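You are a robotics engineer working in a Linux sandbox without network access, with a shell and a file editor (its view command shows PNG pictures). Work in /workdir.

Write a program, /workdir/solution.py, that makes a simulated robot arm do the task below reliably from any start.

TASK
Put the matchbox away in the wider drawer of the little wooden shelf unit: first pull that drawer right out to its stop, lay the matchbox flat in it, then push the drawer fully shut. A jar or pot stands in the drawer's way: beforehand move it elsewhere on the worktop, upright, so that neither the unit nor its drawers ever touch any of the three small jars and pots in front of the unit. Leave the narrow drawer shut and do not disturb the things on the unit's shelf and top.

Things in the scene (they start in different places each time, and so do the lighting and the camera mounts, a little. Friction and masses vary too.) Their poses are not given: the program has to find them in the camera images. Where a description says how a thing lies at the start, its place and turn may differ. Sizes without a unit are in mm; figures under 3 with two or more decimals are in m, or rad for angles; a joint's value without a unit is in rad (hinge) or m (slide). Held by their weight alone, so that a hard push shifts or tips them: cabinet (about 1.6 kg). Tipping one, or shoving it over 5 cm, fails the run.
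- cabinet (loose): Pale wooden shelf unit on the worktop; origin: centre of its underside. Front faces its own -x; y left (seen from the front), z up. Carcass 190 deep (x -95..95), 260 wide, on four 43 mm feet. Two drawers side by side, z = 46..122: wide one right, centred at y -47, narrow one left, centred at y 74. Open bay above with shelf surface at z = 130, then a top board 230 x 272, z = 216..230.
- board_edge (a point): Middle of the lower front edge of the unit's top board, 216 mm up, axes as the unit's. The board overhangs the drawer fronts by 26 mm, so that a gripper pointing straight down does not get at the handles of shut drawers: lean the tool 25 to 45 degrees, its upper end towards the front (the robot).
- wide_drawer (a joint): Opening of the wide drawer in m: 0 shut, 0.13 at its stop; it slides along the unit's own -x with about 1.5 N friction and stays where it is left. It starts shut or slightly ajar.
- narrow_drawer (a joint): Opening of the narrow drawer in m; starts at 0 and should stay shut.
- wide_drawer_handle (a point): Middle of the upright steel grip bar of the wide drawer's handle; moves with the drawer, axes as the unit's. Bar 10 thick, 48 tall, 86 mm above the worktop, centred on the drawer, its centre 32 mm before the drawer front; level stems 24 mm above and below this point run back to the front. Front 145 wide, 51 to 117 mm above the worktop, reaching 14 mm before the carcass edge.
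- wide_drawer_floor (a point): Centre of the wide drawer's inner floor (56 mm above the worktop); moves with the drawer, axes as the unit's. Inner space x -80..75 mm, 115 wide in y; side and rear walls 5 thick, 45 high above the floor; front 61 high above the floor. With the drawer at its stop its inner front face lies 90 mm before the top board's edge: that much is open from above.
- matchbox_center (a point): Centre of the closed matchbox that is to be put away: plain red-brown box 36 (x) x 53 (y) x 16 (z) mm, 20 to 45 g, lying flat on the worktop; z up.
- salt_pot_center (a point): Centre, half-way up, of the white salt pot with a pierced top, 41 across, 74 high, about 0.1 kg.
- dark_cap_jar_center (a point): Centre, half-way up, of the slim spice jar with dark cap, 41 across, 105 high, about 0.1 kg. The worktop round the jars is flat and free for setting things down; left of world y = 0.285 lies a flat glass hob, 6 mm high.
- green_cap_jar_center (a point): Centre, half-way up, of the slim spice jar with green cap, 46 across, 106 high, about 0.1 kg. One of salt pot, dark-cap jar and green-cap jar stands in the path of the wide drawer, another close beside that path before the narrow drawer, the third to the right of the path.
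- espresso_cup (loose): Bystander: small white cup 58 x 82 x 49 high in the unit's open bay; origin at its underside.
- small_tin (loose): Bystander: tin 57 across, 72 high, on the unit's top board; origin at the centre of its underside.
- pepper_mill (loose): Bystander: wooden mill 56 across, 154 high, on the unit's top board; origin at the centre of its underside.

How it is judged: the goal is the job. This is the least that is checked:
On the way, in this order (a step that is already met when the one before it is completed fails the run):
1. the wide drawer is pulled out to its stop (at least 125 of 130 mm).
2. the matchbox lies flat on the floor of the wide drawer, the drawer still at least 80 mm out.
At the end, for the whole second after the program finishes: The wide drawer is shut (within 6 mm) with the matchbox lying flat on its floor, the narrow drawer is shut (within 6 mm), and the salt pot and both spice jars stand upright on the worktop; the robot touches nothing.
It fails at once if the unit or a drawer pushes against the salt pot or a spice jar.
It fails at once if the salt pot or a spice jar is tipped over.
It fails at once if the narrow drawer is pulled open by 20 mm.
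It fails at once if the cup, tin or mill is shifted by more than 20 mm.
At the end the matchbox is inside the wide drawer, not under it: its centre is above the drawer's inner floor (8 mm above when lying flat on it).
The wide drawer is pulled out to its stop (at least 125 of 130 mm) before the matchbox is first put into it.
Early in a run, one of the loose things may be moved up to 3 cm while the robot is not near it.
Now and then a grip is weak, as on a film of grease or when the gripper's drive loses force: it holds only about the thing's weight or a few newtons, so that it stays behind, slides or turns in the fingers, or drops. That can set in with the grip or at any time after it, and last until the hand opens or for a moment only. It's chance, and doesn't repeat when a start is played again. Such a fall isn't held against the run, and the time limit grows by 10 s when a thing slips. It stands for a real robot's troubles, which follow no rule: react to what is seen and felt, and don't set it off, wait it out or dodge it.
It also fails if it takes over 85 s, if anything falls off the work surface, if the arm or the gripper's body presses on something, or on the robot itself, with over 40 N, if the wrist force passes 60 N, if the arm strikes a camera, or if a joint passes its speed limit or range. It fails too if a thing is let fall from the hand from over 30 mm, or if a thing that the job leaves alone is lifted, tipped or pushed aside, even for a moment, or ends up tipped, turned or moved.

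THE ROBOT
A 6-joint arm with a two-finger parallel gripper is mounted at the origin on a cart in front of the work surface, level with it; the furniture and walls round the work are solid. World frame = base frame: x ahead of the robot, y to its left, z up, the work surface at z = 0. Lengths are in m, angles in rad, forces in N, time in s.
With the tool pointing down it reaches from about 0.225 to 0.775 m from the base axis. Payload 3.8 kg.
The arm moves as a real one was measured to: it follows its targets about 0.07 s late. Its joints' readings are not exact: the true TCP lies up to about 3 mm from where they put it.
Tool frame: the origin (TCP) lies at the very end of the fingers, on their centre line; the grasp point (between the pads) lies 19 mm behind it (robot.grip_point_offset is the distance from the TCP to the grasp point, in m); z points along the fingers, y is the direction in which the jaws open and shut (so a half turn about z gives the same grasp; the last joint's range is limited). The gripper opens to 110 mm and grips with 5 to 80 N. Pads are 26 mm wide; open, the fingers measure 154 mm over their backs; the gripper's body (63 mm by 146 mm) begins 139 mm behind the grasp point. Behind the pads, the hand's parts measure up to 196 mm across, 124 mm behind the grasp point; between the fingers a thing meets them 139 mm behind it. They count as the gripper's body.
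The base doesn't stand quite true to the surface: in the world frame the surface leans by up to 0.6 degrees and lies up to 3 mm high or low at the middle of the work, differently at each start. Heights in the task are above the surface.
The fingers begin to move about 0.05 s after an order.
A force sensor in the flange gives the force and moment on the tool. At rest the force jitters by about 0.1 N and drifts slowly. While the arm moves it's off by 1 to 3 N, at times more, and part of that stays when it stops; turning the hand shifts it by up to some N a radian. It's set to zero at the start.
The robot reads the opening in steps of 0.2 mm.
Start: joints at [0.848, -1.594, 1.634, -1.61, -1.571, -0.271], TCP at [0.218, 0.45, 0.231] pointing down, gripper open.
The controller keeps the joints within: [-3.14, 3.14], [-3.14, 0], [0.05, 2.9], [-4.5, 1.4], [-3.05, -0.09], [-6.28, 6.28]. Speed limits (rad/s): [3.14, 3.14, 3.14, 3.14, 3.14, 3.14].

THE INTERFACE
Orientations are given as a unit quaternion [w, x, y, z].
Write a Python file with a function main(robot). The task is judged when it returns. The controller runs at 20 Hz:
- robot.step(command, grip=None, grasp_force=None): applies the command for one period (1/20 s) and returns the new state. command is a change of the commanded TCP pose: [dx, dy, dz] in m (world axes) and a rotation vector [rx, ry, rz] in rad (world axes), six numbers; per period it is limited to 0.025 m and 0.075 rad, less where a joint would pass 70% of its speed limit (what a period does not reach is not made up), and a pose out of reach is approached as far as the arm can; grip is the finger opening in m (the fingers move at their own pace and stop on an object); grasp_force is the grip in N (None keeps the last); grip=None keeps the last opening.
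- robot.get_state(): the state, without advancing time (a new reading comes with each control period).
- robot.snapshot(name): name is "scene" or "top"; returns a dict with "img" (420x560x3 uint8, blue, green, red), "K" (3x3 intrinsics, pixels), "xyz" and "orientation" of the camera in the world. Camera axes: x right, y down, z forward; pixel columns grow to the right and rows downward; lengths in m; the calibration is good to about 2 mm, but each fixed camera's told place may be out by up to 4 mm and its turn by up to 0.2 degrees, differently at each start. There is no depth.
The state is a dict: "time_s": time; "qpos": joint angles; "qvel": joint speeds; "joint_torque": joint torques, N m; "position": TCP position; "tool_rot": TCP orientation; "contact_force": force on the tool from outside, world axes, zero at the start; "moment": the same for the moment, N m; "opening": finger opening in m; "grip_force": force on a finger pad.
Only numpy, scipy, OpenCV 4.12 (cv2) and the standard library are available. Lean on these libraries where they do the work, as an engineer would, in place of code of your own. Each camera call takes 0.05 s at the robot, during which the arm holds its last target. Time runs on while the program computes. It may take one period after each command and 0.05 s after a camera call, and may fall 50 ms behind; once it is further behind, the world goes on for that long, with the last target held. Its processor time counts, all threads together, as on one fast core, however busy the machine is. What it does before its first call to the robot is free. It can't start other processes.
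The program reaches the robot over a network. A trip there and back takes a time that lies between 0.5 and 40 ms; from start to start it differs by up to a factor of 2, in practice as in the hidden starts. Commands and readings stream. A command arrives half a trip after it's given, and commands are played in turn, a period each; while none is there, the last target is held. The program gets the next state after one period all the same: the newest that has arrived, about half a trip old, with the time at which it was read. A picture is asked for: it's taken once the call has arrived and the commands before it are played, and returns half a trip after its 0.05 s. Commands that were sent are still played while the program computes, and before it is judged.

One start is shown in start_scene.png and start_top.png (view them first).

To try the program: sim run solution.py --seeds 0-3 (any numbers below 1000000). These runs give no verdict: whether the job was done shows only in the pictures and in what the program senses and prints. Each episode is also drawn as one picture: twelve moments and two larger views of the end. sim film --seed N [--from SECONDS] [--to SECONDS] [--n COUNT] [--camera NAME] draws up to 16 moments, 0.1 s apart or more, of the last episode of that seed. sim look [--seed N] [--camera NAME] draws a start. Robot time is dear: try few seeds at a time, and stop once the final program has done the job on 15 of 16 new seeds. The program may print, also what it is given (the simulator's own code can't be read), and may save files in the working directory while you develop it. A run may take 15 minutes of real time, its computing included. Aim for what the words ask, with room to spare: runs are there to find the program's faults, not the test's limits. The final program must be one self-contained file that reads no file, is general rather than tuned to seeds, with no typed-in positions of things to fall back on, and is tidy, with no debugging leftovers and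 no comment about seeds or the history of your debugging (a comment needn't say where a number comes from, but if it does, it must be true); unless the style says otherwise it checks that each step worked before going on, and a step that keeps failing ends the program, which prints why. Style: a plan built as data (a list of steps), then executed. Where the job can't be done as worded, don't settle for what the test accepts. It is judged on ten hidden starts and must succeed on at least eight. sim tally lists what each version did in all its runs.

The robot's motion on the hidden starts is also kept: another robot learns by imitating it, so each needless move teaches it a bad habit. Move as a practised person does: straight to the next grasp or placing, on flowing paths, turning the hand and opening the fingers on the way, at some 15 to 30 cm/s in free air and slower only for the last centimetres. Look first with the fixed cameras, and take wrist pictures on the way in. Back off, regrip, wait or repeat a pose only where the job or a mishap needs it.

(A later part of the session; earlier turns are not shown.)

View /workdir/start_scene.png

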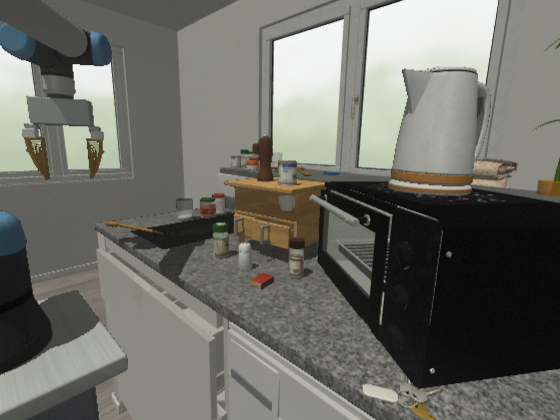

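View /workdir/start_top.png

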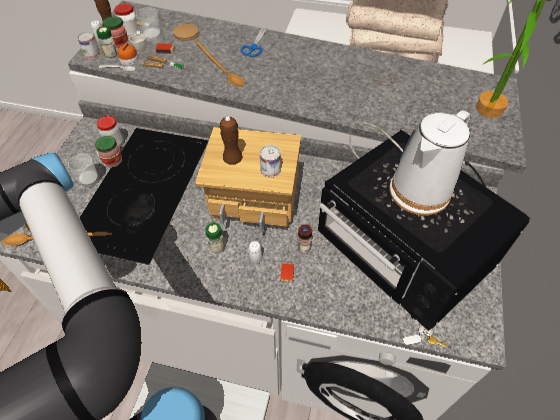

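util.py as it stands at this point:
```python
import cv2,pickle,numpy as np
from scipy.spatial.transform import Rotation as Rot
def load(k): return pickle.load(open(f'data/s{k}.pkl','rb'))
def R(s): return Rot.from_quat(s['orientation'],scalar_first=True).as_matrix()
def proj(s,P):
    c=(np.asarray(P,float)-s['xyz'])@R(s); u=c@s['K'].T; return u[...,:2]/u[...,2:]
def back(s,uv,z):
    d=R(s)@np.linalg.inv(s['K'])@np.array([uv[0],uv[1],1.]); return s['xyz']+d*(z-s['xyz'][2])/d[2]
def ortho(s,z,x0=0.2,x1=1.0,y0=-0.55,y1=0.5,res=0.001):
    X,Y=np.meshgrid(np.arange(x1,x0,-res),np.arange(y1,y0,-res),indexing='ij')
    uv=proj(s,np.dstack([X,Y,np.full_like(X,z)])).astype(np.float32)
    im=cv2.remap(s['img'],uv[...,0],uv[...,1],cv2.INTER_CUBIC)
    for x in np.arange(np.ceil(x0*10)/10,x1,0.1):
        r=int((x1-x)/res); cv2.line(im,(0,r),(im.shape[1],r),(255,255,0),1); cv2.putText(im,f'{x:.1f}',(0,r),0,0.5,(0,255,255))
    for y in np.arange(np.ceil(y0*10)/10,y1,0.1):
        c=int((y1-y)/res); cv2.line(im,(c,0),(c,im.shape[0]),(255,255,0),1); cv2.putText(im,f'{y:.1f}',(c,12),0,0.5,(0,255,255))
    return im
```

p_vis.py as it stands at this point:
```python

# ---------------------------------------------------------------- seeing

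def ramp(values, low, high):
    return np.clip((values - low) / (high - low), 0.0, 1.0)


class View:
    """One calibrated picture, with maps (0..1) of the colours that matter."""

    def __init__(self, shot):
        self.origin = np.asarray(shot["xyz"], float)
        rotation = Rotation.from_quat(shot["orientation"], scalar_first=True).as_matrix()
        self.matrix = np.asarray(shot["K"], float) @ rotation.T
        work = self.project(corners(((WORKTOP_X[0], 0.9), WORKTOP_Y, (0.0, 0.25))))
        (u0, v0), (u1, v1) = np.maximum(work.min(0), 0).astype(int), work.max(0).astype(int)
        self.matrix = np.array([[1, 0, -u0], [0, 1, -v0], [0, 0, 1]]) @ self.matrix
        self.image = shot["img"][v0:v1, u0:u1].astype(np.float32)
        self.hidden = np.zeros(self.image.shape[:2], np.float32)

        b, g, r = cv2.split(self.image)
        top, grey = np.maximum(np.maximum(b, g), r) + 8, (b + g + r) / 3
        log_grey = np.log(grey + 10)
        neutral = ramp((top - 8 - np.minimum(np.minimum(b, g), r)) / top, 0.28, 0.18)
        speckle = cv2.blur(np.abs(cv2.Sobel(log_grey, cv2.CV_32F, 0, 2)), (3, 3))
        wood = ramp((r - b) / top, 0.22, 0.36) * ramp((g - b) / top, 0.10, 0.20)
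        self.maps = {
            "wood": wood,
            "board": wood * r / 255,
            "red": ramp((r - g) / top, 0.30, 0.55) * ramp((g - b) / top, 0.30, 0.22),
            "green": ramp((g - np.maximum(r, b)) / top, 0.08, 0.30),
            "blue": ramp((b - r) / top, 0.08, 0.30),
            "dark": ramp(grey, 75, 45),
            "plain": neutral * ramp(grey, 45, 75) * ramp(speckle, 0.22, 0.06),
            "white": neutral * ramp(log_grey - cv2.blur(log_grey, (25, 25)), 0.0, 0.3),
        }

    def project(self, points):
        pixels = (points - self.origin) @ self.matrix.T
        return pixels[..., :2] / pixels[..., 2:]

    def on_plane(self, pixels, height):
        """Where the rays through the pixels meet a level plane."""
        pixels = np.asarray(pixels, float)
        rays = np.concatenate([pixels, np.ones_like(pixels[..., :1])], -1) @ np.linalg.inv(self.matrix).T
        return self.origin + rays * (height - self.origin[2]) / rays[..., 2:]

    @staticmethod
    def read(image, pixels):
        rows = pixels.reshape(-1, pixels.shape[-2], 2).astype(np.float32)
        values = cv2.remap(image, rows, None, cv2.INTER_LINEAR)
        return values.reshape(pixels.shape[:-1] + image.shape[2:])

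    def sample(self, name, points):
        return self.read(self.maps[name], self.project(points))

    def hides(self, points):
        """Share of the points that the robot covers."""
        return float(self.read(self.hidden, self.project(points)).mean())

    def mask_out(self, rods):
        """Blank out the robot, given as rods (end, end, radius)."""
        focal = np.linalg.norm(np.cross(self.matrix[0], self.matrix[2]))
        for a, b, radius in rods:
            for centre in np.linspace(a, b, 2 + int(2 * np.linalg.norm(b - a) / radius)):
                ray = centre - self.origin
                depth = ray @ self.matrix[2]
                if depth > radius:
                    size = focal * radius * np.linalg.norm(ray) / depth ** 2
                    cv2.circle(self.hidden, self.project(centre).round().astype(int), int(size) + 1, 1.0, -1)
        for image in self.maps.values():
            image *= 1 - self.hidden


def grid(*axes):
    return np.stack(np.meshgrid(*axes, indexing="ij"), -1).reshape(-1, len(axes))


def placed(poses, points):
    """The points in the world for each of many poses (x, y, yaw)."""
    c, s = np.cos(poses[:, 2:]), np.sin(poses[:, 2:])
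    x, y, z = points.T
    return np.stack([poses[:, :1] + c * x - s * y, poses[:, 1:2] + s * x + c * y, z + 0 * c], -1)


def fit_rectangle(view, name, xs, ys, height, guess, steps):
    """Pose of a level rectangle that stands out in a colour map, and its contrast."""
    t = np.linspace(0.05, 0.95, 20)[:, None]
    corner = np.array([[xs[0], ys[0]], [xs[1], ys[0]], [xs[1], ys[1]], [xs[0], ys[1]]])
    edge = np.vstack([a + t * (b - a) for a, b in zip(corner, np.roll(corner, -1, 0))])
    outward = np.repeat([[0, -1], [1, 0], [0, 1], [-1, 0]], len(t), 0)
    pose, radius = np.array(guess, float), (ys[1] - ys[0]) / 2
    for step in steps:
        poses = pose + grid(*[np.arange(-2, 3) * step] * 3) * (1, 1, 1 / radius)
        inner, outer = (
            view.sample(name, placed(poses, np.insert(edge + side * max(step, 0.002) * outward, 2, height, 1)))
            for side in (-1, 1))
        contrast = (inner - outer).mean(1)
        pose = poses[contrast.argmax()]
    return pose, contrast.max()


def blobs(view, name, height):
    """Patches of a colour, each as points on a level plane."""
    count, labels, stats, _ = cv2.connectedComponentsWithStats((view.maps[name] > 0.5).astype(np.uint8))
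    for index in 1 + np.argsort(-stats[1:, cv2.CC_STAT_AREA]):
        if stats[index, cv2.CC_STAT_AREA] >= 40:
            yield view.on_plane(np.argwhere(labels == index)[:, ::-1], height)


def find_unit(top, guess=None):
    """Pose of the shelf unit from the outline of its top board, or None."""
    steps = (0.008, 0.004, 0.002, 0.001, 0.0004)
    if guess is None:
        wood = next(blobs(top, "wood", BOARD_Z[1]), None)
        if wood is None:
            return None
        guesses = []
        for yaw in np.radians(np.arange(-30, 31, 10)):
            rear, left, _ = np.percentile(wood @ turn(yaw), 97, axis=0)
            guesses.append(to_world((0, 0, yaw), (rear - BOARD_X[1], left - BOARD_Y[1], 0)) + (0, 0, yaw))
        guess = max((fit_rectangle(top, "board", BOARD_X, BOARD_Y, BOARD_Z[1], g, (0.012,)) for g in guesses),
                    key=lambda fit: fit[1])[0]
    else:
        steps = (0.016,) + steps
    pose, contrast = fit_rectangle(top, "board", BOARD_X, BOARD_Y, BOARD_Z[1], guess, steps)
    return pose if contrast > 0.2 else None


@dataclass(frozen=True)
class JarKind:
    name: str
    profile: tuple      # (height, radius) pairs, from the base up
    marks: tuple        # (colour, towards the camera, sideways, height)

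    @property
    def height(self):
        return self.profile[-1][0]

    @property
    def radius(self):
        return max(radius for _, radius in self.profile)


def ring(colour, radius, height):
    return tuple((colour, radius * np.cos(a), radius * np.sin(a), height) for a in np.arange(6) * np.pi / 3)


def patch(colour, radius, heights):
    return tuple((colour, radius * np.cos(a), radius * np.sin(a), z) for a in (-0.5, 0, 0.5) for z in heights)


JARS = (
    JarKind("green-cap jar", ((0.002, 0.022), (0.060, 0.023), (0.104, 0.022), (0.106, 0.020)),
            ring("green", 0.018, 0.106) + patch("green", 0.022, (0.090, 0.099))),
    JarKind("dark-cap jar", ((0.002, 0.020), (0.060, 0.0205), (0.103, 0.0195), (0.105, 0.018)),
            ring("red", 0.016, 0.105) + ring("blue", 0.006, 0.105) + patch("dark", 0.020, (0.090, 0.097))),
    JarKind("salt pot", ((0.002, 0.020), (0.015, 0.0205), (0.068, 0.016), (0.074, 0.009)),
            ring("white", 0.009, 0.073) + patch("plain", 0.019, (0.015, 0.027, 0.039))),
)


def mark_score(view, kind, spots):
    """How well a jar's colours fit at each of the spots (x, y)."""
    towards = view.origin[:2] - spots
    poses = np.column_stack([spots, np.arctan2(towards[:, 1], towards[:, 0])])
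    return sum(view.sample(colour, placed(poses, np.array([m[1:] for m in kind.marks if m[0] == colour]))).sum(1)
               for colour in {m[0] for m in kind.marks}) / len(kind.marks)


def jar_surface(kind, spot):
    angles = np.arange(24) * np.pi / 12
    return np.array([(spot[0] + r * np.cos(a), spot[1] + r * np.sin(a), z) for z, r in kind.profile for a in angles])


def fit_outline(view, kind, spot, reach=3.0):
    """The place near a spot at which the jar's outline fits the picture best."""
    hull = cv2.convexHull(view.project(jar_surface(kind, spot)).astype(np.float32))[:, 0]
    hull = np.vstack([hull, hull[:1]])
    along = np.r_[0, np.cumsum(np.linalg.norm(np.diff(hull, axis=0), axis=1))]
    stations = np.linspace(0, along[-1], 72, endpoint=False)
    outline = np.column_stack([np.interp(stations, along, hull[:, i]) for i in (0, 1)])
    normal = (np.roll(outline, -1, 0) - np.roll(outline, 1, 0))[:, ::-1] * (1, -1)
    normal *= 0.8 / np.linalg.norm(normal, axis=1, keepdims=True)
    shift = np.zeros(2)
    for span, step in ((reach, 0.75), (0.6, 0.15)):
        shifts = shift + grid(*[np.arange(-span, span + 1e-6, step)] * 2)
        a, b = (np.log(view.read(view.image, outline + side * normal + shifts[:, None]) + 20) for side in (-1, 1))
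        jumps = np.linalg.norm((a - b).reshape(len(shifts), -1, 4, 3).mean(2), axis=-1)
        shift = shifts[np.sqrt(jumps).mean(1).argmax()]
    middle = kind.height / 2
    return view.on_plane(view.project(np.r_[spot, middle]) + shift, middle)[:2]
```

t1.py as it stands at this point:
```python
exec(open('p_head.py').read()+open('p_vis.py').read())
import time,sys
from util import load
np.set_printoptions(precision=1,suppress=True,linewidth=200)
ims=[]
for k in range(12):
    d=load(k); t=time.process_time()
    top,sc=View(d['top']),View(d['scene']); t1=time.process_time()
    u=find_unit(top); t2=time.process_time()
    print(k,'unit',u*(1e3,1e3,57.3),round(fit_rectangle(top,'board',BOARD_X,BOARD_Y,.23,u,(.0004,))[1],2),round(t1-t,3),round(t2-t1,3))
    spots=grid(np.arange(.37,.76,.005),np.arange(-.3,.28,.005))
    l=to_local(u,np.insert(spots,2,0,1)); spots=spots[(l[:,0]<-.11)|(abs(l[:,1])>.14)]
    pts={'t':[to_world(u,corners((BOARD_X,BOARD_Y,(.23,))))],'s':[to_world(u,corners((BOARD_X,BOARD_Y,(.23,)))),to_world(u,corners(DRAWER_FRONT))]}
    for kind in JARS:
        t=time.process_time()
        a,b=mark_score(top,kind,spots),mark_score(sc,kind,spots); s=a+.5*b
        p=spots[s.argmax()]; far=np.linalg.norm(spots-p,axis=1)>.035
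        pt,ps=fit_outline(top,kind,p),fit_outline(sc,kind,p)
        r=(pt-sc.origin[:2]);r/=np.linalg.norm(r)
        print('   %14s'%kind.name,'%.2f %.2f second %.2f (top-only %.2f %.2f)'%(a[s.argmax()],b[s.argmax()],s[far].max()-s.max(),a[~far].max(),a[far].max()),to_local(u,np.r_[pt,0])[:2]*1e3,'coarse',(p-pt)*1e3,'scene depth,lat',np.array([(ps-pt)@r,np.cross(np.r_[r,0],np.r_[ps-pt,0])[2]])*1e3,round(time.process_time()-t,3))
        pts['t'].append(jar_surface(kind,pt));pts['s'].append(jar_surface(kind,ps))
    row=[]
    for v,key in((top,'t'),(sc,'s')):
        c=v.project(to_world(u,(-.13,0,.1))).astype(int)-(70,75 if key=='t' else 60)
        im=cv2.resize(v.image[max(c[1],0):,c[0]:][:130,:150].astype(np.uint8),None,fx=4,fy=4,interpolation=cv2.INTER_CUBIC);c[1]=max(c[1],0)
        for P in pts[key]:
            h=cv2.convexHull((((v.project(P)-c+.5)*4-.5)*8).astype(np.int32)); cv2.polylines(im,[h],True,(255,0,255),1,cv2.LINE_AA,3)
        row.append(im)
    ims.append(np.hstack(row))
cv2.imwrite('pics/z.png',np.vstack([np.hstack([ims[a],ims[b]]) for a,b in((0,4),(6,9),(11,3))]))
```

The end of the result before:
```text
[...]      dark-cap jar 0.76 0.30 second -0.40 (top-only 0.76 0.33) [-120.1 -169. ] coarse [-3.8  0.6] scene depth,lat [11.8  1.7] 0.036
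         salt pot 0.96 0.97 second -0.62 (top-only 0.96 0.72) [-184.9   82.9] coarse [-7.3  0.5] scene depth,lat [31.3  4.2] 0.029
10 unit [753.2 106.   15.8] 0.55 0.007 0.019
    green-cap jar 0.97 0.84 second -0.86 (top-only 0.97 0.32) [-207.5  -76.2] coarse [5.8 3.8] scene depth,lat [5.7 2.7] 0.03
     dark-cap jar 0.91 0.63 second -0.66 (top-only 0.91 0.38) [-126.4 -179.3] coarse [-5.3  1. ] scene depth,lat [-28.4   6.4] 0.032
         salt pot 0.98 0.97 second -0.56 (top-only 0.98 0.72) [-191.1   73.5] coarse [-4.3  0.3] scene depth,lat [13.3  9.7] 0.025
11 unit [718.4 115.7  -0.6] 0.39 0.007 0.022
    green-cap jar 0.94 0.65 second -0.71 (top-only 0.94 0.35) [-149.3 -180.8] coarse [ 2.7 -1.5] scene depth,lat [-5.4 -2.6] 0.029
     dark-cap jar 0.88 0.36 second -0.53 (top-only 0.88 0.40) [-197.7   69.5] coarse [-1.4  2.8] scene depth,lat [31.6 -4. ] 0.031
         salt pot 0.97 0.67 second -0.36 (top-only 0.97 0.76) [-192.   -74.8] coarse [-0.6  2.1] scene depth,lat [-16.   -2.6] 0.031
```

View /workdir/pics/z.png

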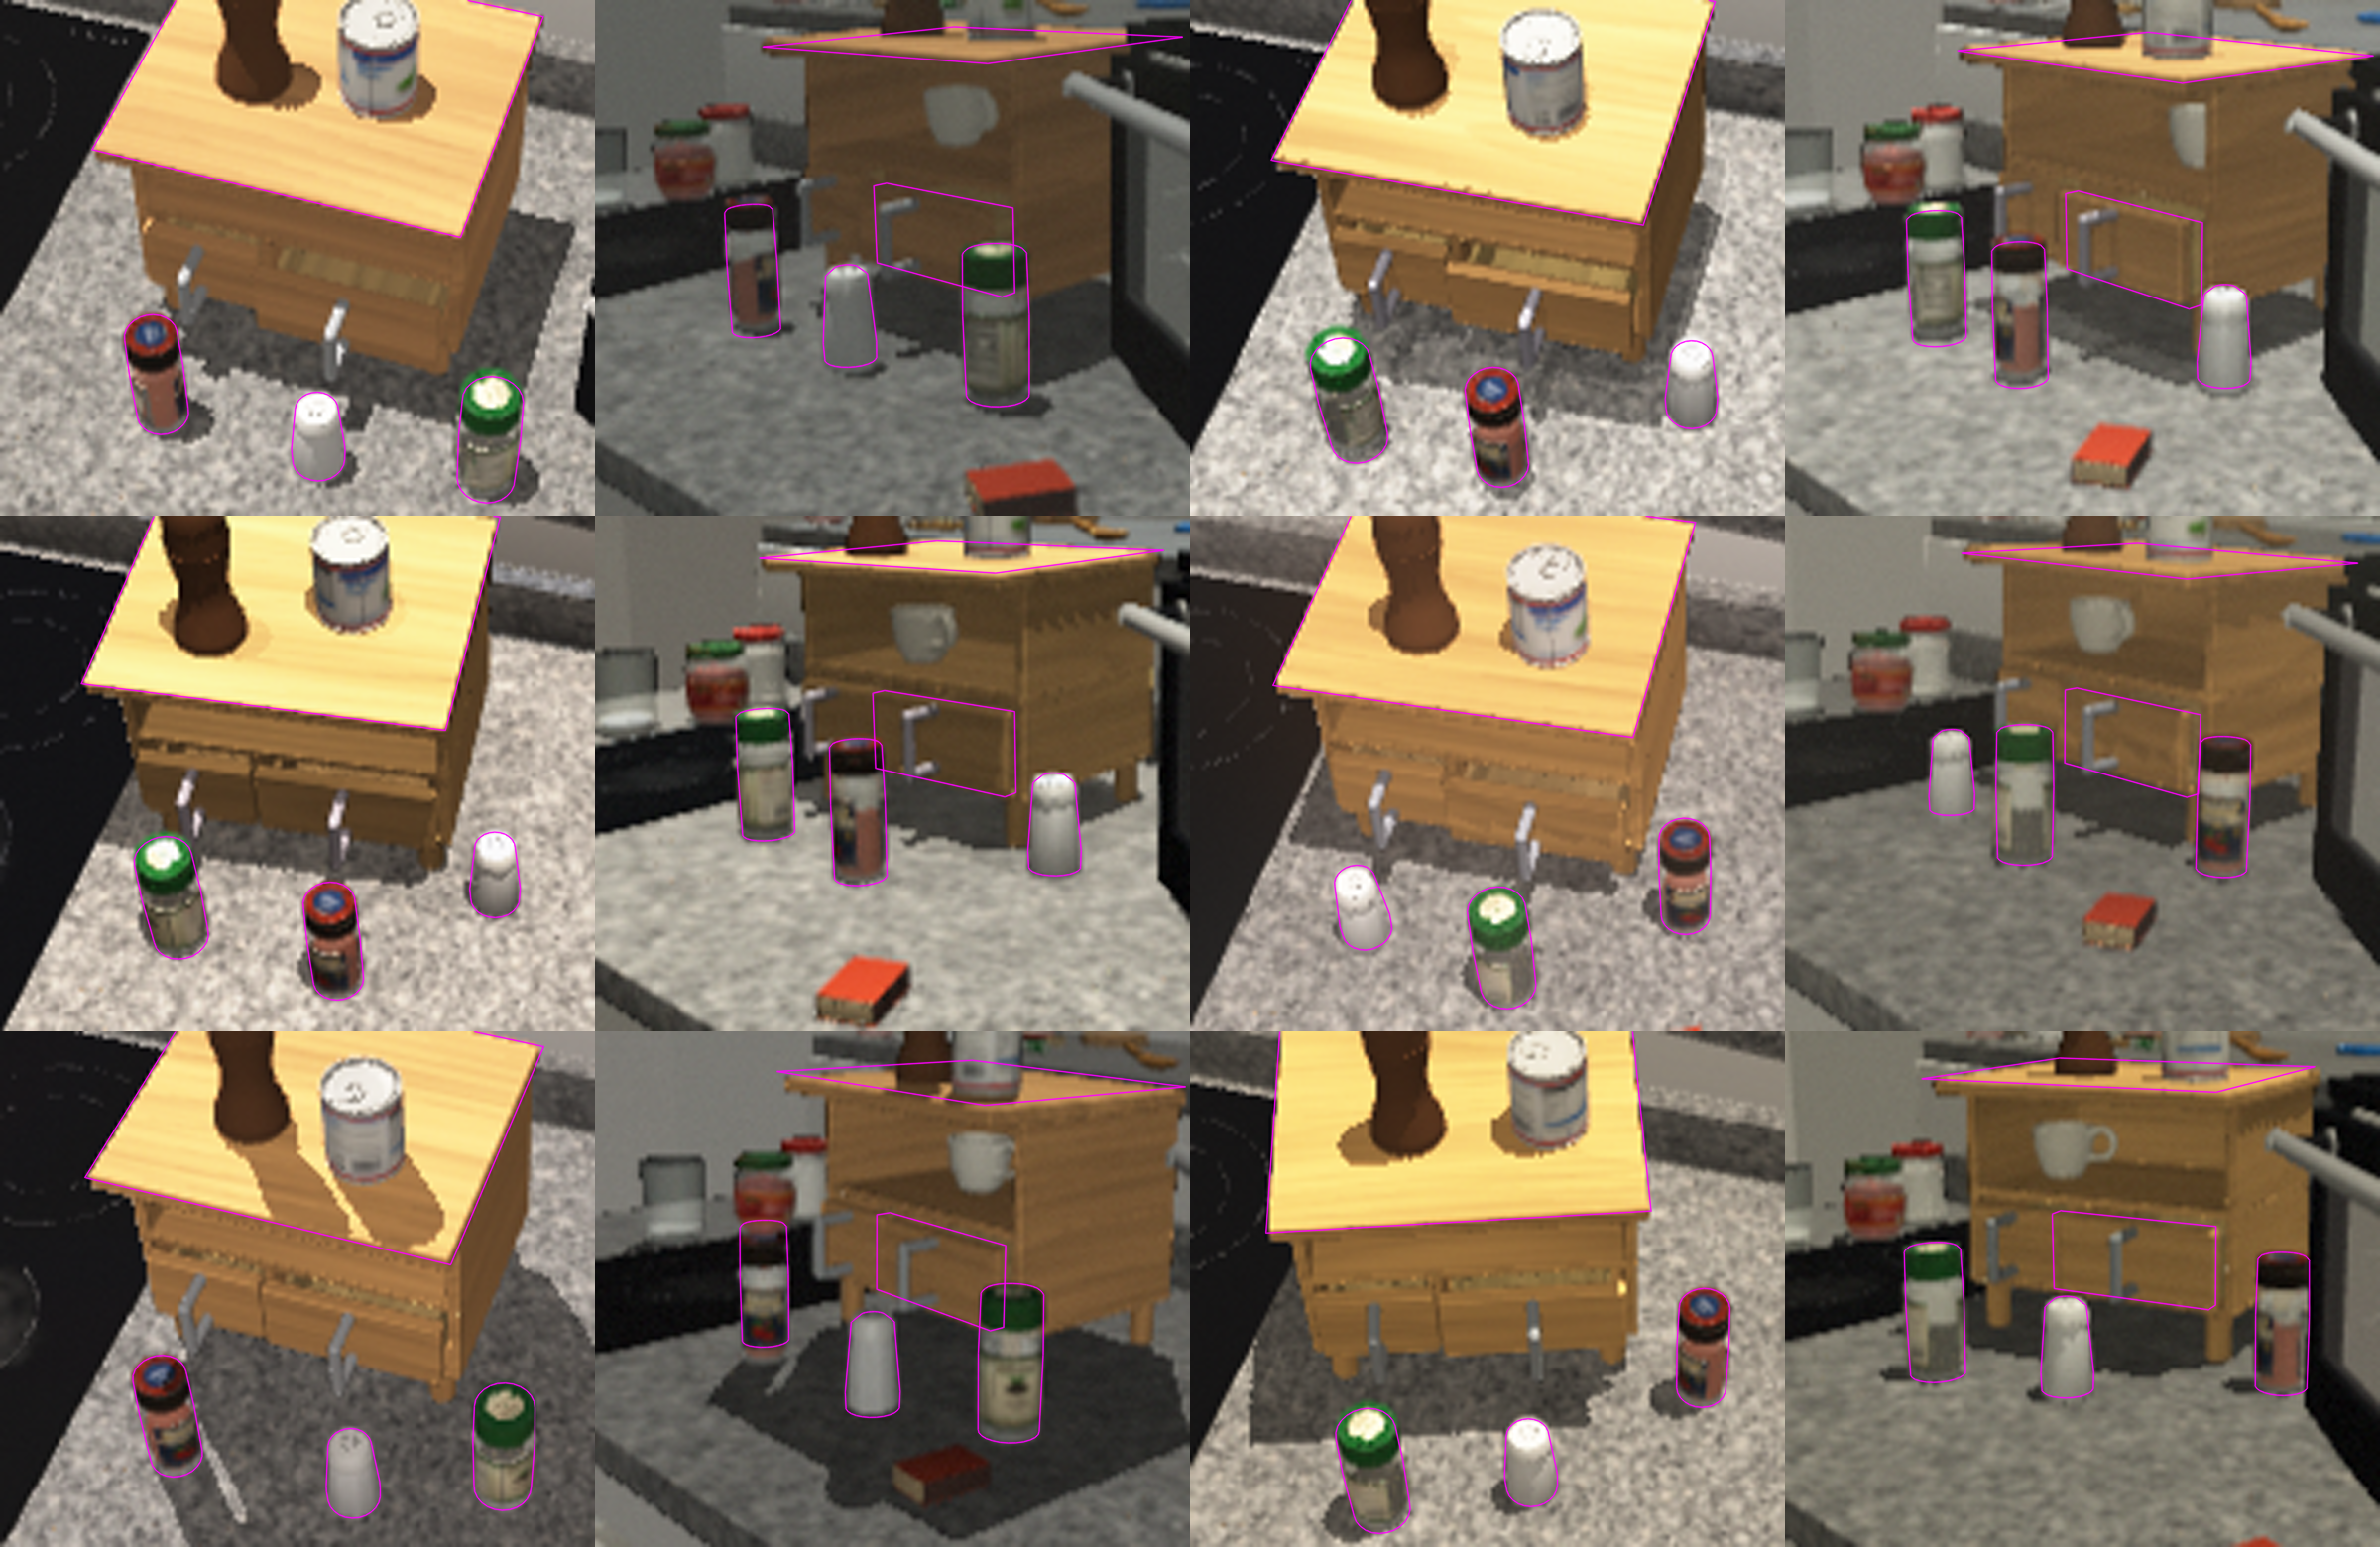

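```bash
cd /workdir; cat > kin.py <<'E'
import numpy as np
from scipy.spatial.transform import Rotation
from scipy.optimize import least_squares
DH=[(.1625,0,np.pi/2),(0,-.425,0),(0,-.3922,0),(.1333,0,np.pi/2),(.0997,0,-np.pi/2),(.0996,0,0)]
def frames(q):
    T=np.diag([-1.,-1,1,1]);F=[]
    for qq,(d,a,al) in zip(q,DH):
        c,s,ca,sa=np.cos(qq),np.sin(qq),np.cos(al),np.sin(al)
        T=T@np.array([[c,-s*ca,s*sa,a*c],[s,c*ca,-c*sa,a*s],[0,sa,ca,d],[0,0,0,1]]);F.append(T)
    return F
RT=np.array([[0,1,0],[-1,0,0],[0,0,1.]])
def tool(yaw,lean): return Rotation.from_euler('ZY',[yaw,np.pi-lean]).as_matrix()
q0=np.array([ 0.847692, -1.594308,  1.633812, -1.610304, -1.5708  , -0.27132 ])
def ik(p,Rm,q=np.array([-.2,-1.6,2,-2,-1.57,-.2])):
    def f(q):
        T=frames(q)[-1];return np.r_[T[:3,3]+.2412*T[:3,2]-p,.3*Rotation.from_matrix(T[:3,:3]@RT@Rm.T).as_rotvec()]
    r=least_squares(f,q);return r.x,r.cost
def rods(q):
    F=frames(q);o=[f[:3,3] for f in F];z=F[0][:3,2]
    return [(np.zeros(3),o[0],.07),(o[0]+.138*z,o[1]+.138*z,.056),(o[1]+.007*z,o[2]+.007*z,.042),(o[2]-.04*z,o[3],.042),(o[3]-.05*F[3][:3,2],o[4],.042),(o[4]-.05*F[4][:3,2],o[5]+.01*F[5][:3,2],.042)]
def sd(a,b):
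    A=np.linspace(a[0],a[1],30);B=np.linspace(b[0],b[1],30);return np.linalg.norm(A[:,None]-B,axis=-1).min()-a[2]-b[2]
if __name__=='__main__':
    np.set_printoptions(precision=2,suppress=True)
    print(frames(q0)[-1][:3,:3]@RT,tool(np.radians(64),0))
    from util import *
    cam=np.array([-.18,-.27,1.19])
    def occ(q,P):
        return min(sd((cam,np.array(P),0),r) for r in rods(q))
    for name,p,yaw,lean in [('pull',(.43,.05,.075),0,30),('pull',(.43,.05,.075),0,40),('pull',(.46,0,.075),18,30),('pull',(.41,.0,.075),-8,30),('hover',(.48,.04,.15),5,30),('hover',(.52,.04,.16),5,10),('hover',(.48,.12,.16),5,25),('hover',(.45,.2,.17),15,25),('place',(.45,.18,.05),5,25),('place',(.42,.12,.05),5,25),('place',(.45,-.12,.05),5,25),('box',(.43,-.14,.005),45,25),('box',(.43,-.14,.005),-45,25),('box',(.47,-.27,.005),-60,25),('box',(.43,-.14,.005),-70,30),('boxh',(.43,-.14,.1),0,25),('look',(.40,.28,.2),15,20)]:
        q,c=ik(np.array(p),tool(np.radians(yaw),np.radians(lean)));r=rods(q)
        print(name,p,yaw,lean,q,'%.0e'%c,'self',np.array([min(sd(r[i],r[j]) for j in (3,4,5)) for i in(0,1)]),'occ jar,handle,box,left',np.array([occ(q,P) for P in[(.55,.04,.07),(.61,.05,.09),(.47,-.19,0),(.55,.16,.07)]]))
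E
python3 kin.py
```

```text
[[ 0.44  0.9   0.  ]
 [ 0.9  -0.44  0.  ]
 [ 0.    0.   -1.  ]] [[-0.44 -0.9   0.  ]
 [-0.9   0.44  0.  ]
 [-0.    0.   -1.  ]]
pull (0.43, 0.05, 0.075) 0 30 [-0.34 -2.01  2.62 -2.68 -1.4  -3.44] 2e-24 self [0.1  0.05] occ jar,handle,box,left [0.07 0.11 0.16 0.04]
pull (0.43, 0.05, 0.075) 0 40 [-0.43 -2.06  2.79 -2.95 -1.3  -3.48] 1e-18 self [ 0.03 -0.01] occ jar,handle,box,left [0.11 0.15 0.22 0.09]
pull (0.46, 0, 0.075) 18 30 [-0.63 -1.92  2.53 -2.5  -1.15  2.27] 3e-21 self [0.13 0.08] occ jar,handle,box,left [0.   0.04 0.12 0.05]
pull (0.41, 0.0, 0.075) -8 30 [-0.48 -2.12  2.66 -2.61 -1.4  -3.44] 1e-17 self [0.09 0.03] occ jar,handle,box,left [0.07 0.11 0.18 0.05]
hover (0.48, 0.04, 0.15) 5 30 [-0.36 -1.98  2.38 -2.45 -1.35  2.75] 6e-17 self [0.18 0.12] occ jar,handle,box,left [ 0.02  0.04  0.1  -0.04]
hover (0.52, 0.04, 0.16) 5 10 [-0.22 -1.65  1.92 -2.01 -1.52  2.84] 3e-17 self [0.34 0.22] occ jar,handle,box,left [-0.02 -0.03  0.11 -0.  ]
hover (0.48, 0.12, 0.16) 5 25 [-0.08 -1.88  2.25 -2.37 -1.5   2.99] 4e-18 self [0.23 0.16] occ jar,handle,box,left [0.03 0.07 0.12 0.02]
hover (0.45, 0.2, 0.17) 15 25 [ 0.09 -1.9   2.23 -2.33 -1.5   2.99] 7e-19 self [0.23 0.16] occ jar,handle,box,left [0.04 0.07 0.16 0.02]
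place (0.45, 0.18, 0.05) 5 25 [ 0.11 -1.7   2.45 -2.76 -1.58  3.16] 7e-31 self [0.15 0.1 ] occ jar,handle,box,left [0.09 0.13 0.16 0.07]
place (0.42, 0.12, 0.05) 5 25 [-0.1  -1.87  2.57 -2.69 -1.49  2.98] 2e-29 self [0.12 0.07] occ jar,handle,box,left [0.12 0.15 0.15 0.05]
place (0.45, -0.12, 0.05) 5 25 [-0.82 -1.8   2.47 -2.53 -1.23  2.28] 6e-24 self [0.15 0.1 ] occ jar,handle,box,left [0.04 0.07 0.04 0.11]
box (0.43, -0.14, 0.005) 45 25 [-0.97 -1.58  2.32 -2.23 -1.14  1.37] 1e-16 self [0.2  0.14] occ jar,handle,box,left [ 0.09  0.13 -0.03  0.1 ]
box (0.43, -0.14, 0.005) -45 25 [-0.53 -1.63  2.55 -2.92 -1.68 -2.91] 5e-18 self [0.12 0.07] occ jar,handle,box,left [0.   0.05 0.09 0.03]
box (0.47, -0.27, 0.005) -60 25 [-0.67 -1.41  2.31 -2.88 -1.73 -2.8 ] 1e-19 self [0.2  0.15] occ jar,handle,box,left [0.05 0.05 0.02 0.07]
box (0.43, -0.14, 0.005) -70 30 [-0.31 -1.51  2.46 -2.87 -1.98 -2.3 ] 3e-21 self [0.15 0.1 ] occ jar,handle,box,left [ 0.    0.04  0.09 -0.03]
boxh (0.43, -0.14, 0.1) 0 25 [-0.89 -1.95  2.42 -2.33 -1.24 -3.98] 4e-27 self [0.17 0.11] occ jar,handle,box,left [0.03 0.06 0.03 0.09]
look (0.4, 0.28, 0.2) 15 20 [ 0.36 -1.86  2.07 -2.13 -1.6   3.23] 4e-18 self [0.29 0.2 ] occ jar,handle,box,left [0.09 0.1  0.24 0.02]
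```

```bash
cd /workdir; python3 - <<'E'
s=open('p_vis.py').read()
s=s.replace('''    def __init__(self, shot):
        self.origin = np.asarray(shot["xyz"], float)''','''    def __init__(self, shot, correction=0.0):
        self.origin = np.asarray(shot["xyz"], float) + correction''')
i=s.index('def jar_surface')
s=s[:i]+'''def jar_surface(kind, spot):
    angles = np.arange(16) * np.pi / 8
    return np.array([(spot[0] + r * np.cos(a), spot[1] + r * np.sin(a), z) for z, r in kind.profile for a in angles])


def outline(view, points, count):
    """Pixels just inside and just outside the outline of a convex body."""
    hull = cv2.convexHull(view.project(points).astype(np.float32))[:, 0]
    hull = np.vstack([hull, hull[:1]])
    along = np.r_[0, np.cumsum(np.linalg.norm(np.diff(hull, axis=0), axis=1))]
    stations = np.linspace(0, along[-1], count, endpoint=False)
    edge = np.column_stack([np.interp(stations, along, hull[:, i]) for i in (0, 1)])
    normal = (np.roll(edge, -1, 0) - np.roll(edge, 1, 0))[:, ::-1] * (1, -1)
    normal *= 0.8 / np.linalg.norm(normal, axis=1, keepdims=True)
    return edge - normal, edge + normal


def best_shift(score, reach):
    """The shift in pixels that scores highest."""
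    shift = np.zeros(2)
    for span, step in ((reach, 0.75), (0.6, 0.2)):
        shifts = shift + grid(*[np.arange(-span, span + 1e-6, step)] * 2)
        shift = shifts[score(shifts).argmax()]
    return shift


def find_jar(top, scene, kind, spots):
    """Place (x, y) of an upright jar at or near one of the spots, or None."""
    above = mark_score(top, kind, spots)
    likely = np.argsort(-above)[:max(60, len(spots) // 10)]
    best = likely[(above[likely] + 0.5 * mark_score(scene, kind, spots[likely])).argmax()]
    if above[best] < 0.6:
        return None
    middle = np.r_[spots[best], kind.height / 2]
    inner, outer = outline(top, jar_surface(kind, middle), 72)

    def moved(shifts):
        return top.on_plane(top.project(middle) + shifts, middle[2])[..., :2]

    def score(shifts):
        a, b = (np.log(top.read(top.image, side + shifts[:, None]) + 20) for side in (inner, outer))
        jumps = np.linalg.norm((a - b).reshape(len(shifts), -1, 4, 3).mean(2), axis=-1)
        return np.sqrt(jumps).mean(1) + 0.5 * mark_score(top, kind, moved(shifts))

    return moved(best_shift(score, 2.25))


def find_box(top, height, allowed):
    """Pose of the matchbox lying flat on a level surface, or None."""
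    half_x, half_y = np.array([-0.5, 0.5]) * BOX_LENGTH, np.array([-0.5, 0.5]) * BOX_WIDTH
    best, best_contrast = None, 0.45
    for points in blobs(top, "red", height + BOX_HEIGHT):
        centre = points[:, :2].mean(0)
        if allowed(centre):
            axis = np.linalg.eigh(np.cov(points[:, :2].T))[1][:, 1]
            pose, contrast = fit_rectangle(top, "red", half_x, half_y, height + BOX_HEIGHT,
                                           (*centre, np.arctan2(axis[1], axis[0])), (0.002, 0.001, 0.0004))
            if contrast > best_contrast:
                best, best_contrast = pose, contrast
    return best


def find_opening(views, unit, openings):
    """Opening of the wide drawer from the outline of its front and from its steel handle."""
    stem = np.column_stack([HANDLE_X + np.linspace(0.002, 0.026, 7), np.full(7, DRAWER_Y), np.full(7, 0.110)])
    bar = np.column_stack([np.full(7, HANDLE_X), np.full(7, DRAWER_Y), np.linspace(0.066, 0.108, 7)])
    score = np.zeros(len(openings))
    for view in views:
        wood = view.maps["wood"]
        for i, opening in enumerate(openings):
            inner, outer = outline(view, to_world(unit, corners(pulled(DRAWER_FRONT, opening))), 60)
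            score[i] += 2 * (view.read(wood, inner) - view.read(wood, outer)).mean()
        slid = np.column_stack([unit[:2] - np.outer(openings, turn(unit[2])[:2, 0]), np.full(len(openings), unit[2])])
        for rod in (stem, bar):
            pixels = view.project(placed(slid, rod))
            along = pixels[:, -1:] - pixels[:, :1]
            across = 3 * along[..., ::-1] * (1, -1) / np.linalg.norm(along, axis=-1, keepdims=True)
            beside = (view.read(wood, pixels + across) + view.read(wood, pixels - across)) / 2
            score += 0.5 * (beside - view.read(wood, pixels)).mean(1)
    return float(openings[score.argmax()])


def reconcile(top, scene, unit):
    """Make both cameras agree on the unit.

    Returns corrections to the two cameras' places, and the height of the worktop.
    """
    edges = [outline(scene, to_world(unit, corners(part)), 160) for part in (CARCASS, (BOARD_X, BOARD_Y, BOARD_Z))]
    inner, outer = np.concatenate(edges, 1)
    wood = scene.maps["wood"]
    shift = best_shift(lambda s: (scene.read(wood, inner + s[:, None]) - scene.read(wood, outer + s[:, None])).mean(1), 6)
    middle = to_world(unit, (-0.05, 0.0, 0.14))
    depth = (middle - scene.origin) @ scene.matrix[2]
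    seen = depth * np.linalg.solve(scene.matrix, np.r_[shift, 0.0])
    rays = [(middle - view.origin) / np.linalg.norm(middle - view.origin) for view in (top, scene)]
    top_weight, scene_weight = (
        (np.eye(3) - np.outer(ray, ray)) / spread ** 2 for ray, spread in zip(rays, (0.003, 0.0025)))
    level_weight = np.diag([0.0, 0.0, 1 / 0.002 ** 2])
    error = np.linalg.solve(top_weight + scene_weight + level_weight, scene_weight @ seen)
    sideways = error * (1, 1, 0)
    return {"top": sideways, "scene": sideways - seen}, error[2]
'''
open('p_vis.py','w').write(s)
E
cat > t1.py <<'E'
exec(open('p_head.py').read()+open('p_vis.py').read())
import time,sys
from util import load
np.set_printoptions(precision=1,suppress=True,linewidth=200)
ims=[]
for k in range(12):
    d=load(k); t=time.process_time()
    top,sc=View(d['top']),View(d['scene'])
    u=find_unit(top); c,dz=reconcile(top,sc,u)
    top.origin+=c['top'];sc.origin+=c['scene'];u=u+c['top']
    t1=time.process_time()
    op=find_opening((top,sc),u,np.arange(-.006,.136,.002)); t2=time.process_time()
    ops=[find_opening((v,),u,np.arange(-.006,.04,.001)) for v in (top,sc)]
    b=find_box(top,0,lambda c:c[0]<.76 and -.38<c[1]<.285)
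    print(k,'unit',u*(1e3,1e3,57.3),c['top']*1e3,c['scene']*1e3,round(dz*1e3,1),'open',round(op*1e3),np.array(ops)*1e3,'box',b[:2]*1e3,round(wrap(b[2],np.pi)*57.3),round(fit_rectangle(top,'red',(-.0265,.0265),(-.018,.018),.016,b,(.0004,))[1],2),round(t1-t,3),round(t2-t1,3))
    spots=grid(np.arange(.37,.76,.005),np.arange(-.3,.28,.005))
    l=to_local(u,np.insert(spots,2,0,1)); spots=spots[(l[:,0]<-.11)|(abs(l[:,1])>.14)]
    pts=[to_world(u,corners((BOARD_X,BOARD_Y,BOARD_Z))),to_world(u,corners(pulled(DRAWER_FRONT,op))),to_world(u,corners(((HANDLE_X-op-.005,HANDLE_X-op+.005),(-.052,-.042),(.057,.115)))),to_world(b,corners(((-.0265,.0265),(-.018,.018),(0,.016))))]
    t=time.process_time()
    for kind in JARS:
        p=find_jar(top,sc,kind,spots); pts.append(jar_surface(kind,p)); print('   ',to_local(u,np.r_[p,0])[:2]*1e3,end='')
    print(round(time.process_time()-t,3))
    row=[]
    for v,key in((top,'t'),(sc,'s')):
        c=v.project(to_world(u,(-.13,0,.1))).astype(int)-(65,55 if key=='t' else 50)
        im=cv2.resize(v.image[max(c[1],0):,c[0]:][:120,:120].astype(np.uint8),None,fx=4,fy=4,interpolation=cv2.INTER_CUBIC);c[1]=max(c[1],0)
        im=cv2.copyMakeBorder(im,0,480-im.shape[0],0,480-im.shape[1],0)
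        for P in pts:
            h=cv2.convexHull((((v.project(P)-c+.5)*4-.5)*8).astype(np.int32)); cv2.polylines(im,[h],True,(255,0,255),1,cv2.LINE_AA,3)
        row.append(im)
    ims.append(np.hstack(row))
cv2.imwrite('pics/z.png',np.vstack([np.hstack([ims[a],ims[b]]) for a,b in((0,4),(10,9),(11,3))]))
E
python3 t1.py
```

View /workdir/pics/z.png

```text
0 unit [754.9  38.6  -1.1] [-0.7  0.5  0. ] [-0.7 -1.  -5.6] 2.1 open 14 [14. 17.] box [ 478.1 -246.5] -29 0.83 0.044 0.02
    [-166.2 -172.8]    [-191.2   81.7]    [-194.5  -48.2]0.053
1 unit [701.8  94.6   0.4] [-4.4  1.7  0. ] [ 0.4 -3.4 -1.8] 1.2 open 10 [10. 11.] box [ 462.2 -169.9] -1 0.86 0.041 0.021
    [-128.4 -177.2]    [-201.7  -70.8]    [-199.1   76.2]0.055
2 unit [736.8  58.7  11.6] [ 0.9 -0.4 -0. ] [0.  0.7 1.3] -0.5 open -2 [-3.  6.] box [ 478.9 -231.4] 36 0.79 0.036 0.024
    [-210.6  -55.3]    [-132.8 -171.5]    [-212.9   70.9]0.044
3 unit [784.5 121.5  18.8] [ 3.3 -1.4 -0. ] [-0.3  2.5  1.2] -0.8 open 6 [5. 7.] box [ 475.1 -267.7] -10 0.86 0.036 0.028
    [-220.1   79.7]    [-121.4 -178.1]    [-206.7  -37.1]0.056
4 unit [761.1  82.1   0.3] [0.5 0.  0. ] [-0.5 -0.1 -3.1] 1.0 open 8 [8. 8.] box [ 492.9 -125.9] 30 0.81 0.035 0.023
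    [-199.1   83.3]    [-207.1  -38.5]    [-119.6 -167.7]0.047
5 unit [736.9 120.5   6.9] [-0.6  0.6  0. ] [-0.4 -1.  -4.3] 1.6 open 18 [17. 18.] box [ 448.7 -109.6] -36 0.82 0.038 0.02
    [-213.1   63.7]    [-203.5  -44.8]    [-109.9 -170.3]0.052
6 unit [765.6 116.5   4.4] [-0.8  0.3  0. ] [-0.1 -0.7 -1.2] 0.5 open -2 [-3.  0.] box [ 427.1 -123.2] 26 0.81 0.038 0.023
    [-187.4   77.8]    [-208.5  -57.8]    [-108.2 -166.9]0.061
7 unit [765.1  75.6   3.5] [-0.5  0.2  0. ] [-0.2 -0.5 -1.9] 0.7 open 4 [ 4. 12.] box [ 487.3 -160.4] -42 0.8 0.038 0.022
    [-143.7 -175.9]    [-198.3  -78.6]    [-205.3   69.2]0.062
8 unit [756.9 113.8  15.5] [0.  0.1 0. ] [-0.2 -0.1 -1.4] 0.5 open 14 [15. 15.] box [ 419.9 -231. ] -24 0.84 0.034 0.021
    [-211.   -56.9]    [-202.7   66.1]    [-155.9 -170.9]0.062
9 unit [790.  101.3   1.5] [ 0.6 -0.2  0. ] [-0.9 -0.1 -4.5] 1.5 open 8 [ 7. 10.] box [ 531.3 -103.9] 30 0.79 0.034 0.02
    [-214.9  -44.6]    [-122.  -169.3]    [-189.3   81.3]0.054
10 unit [750.  107.4  15.8] [-3.2  1.4  0. ] [ 0.2 -2.4 -1.4] 0.9 open 2 [1. 9.] box [ 405.3 -163.4] 23 0.87 0.034 0.02
    [-197.6  -74.6]    [-130.8 -179.1]    [-191.2   73.5]0.05
11 unit [720.  115.   -0.6] [ 1.6 -0.7 -0. ] [0.1 1.5 2.4] -1.1 open -2 [-2.  1.] box [474.8 -99.5] -6 0.84 0.032 0.02
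    [-149.  -181.2]    [-197.1   69.8]    [-191.4  -74.7]0.046
```

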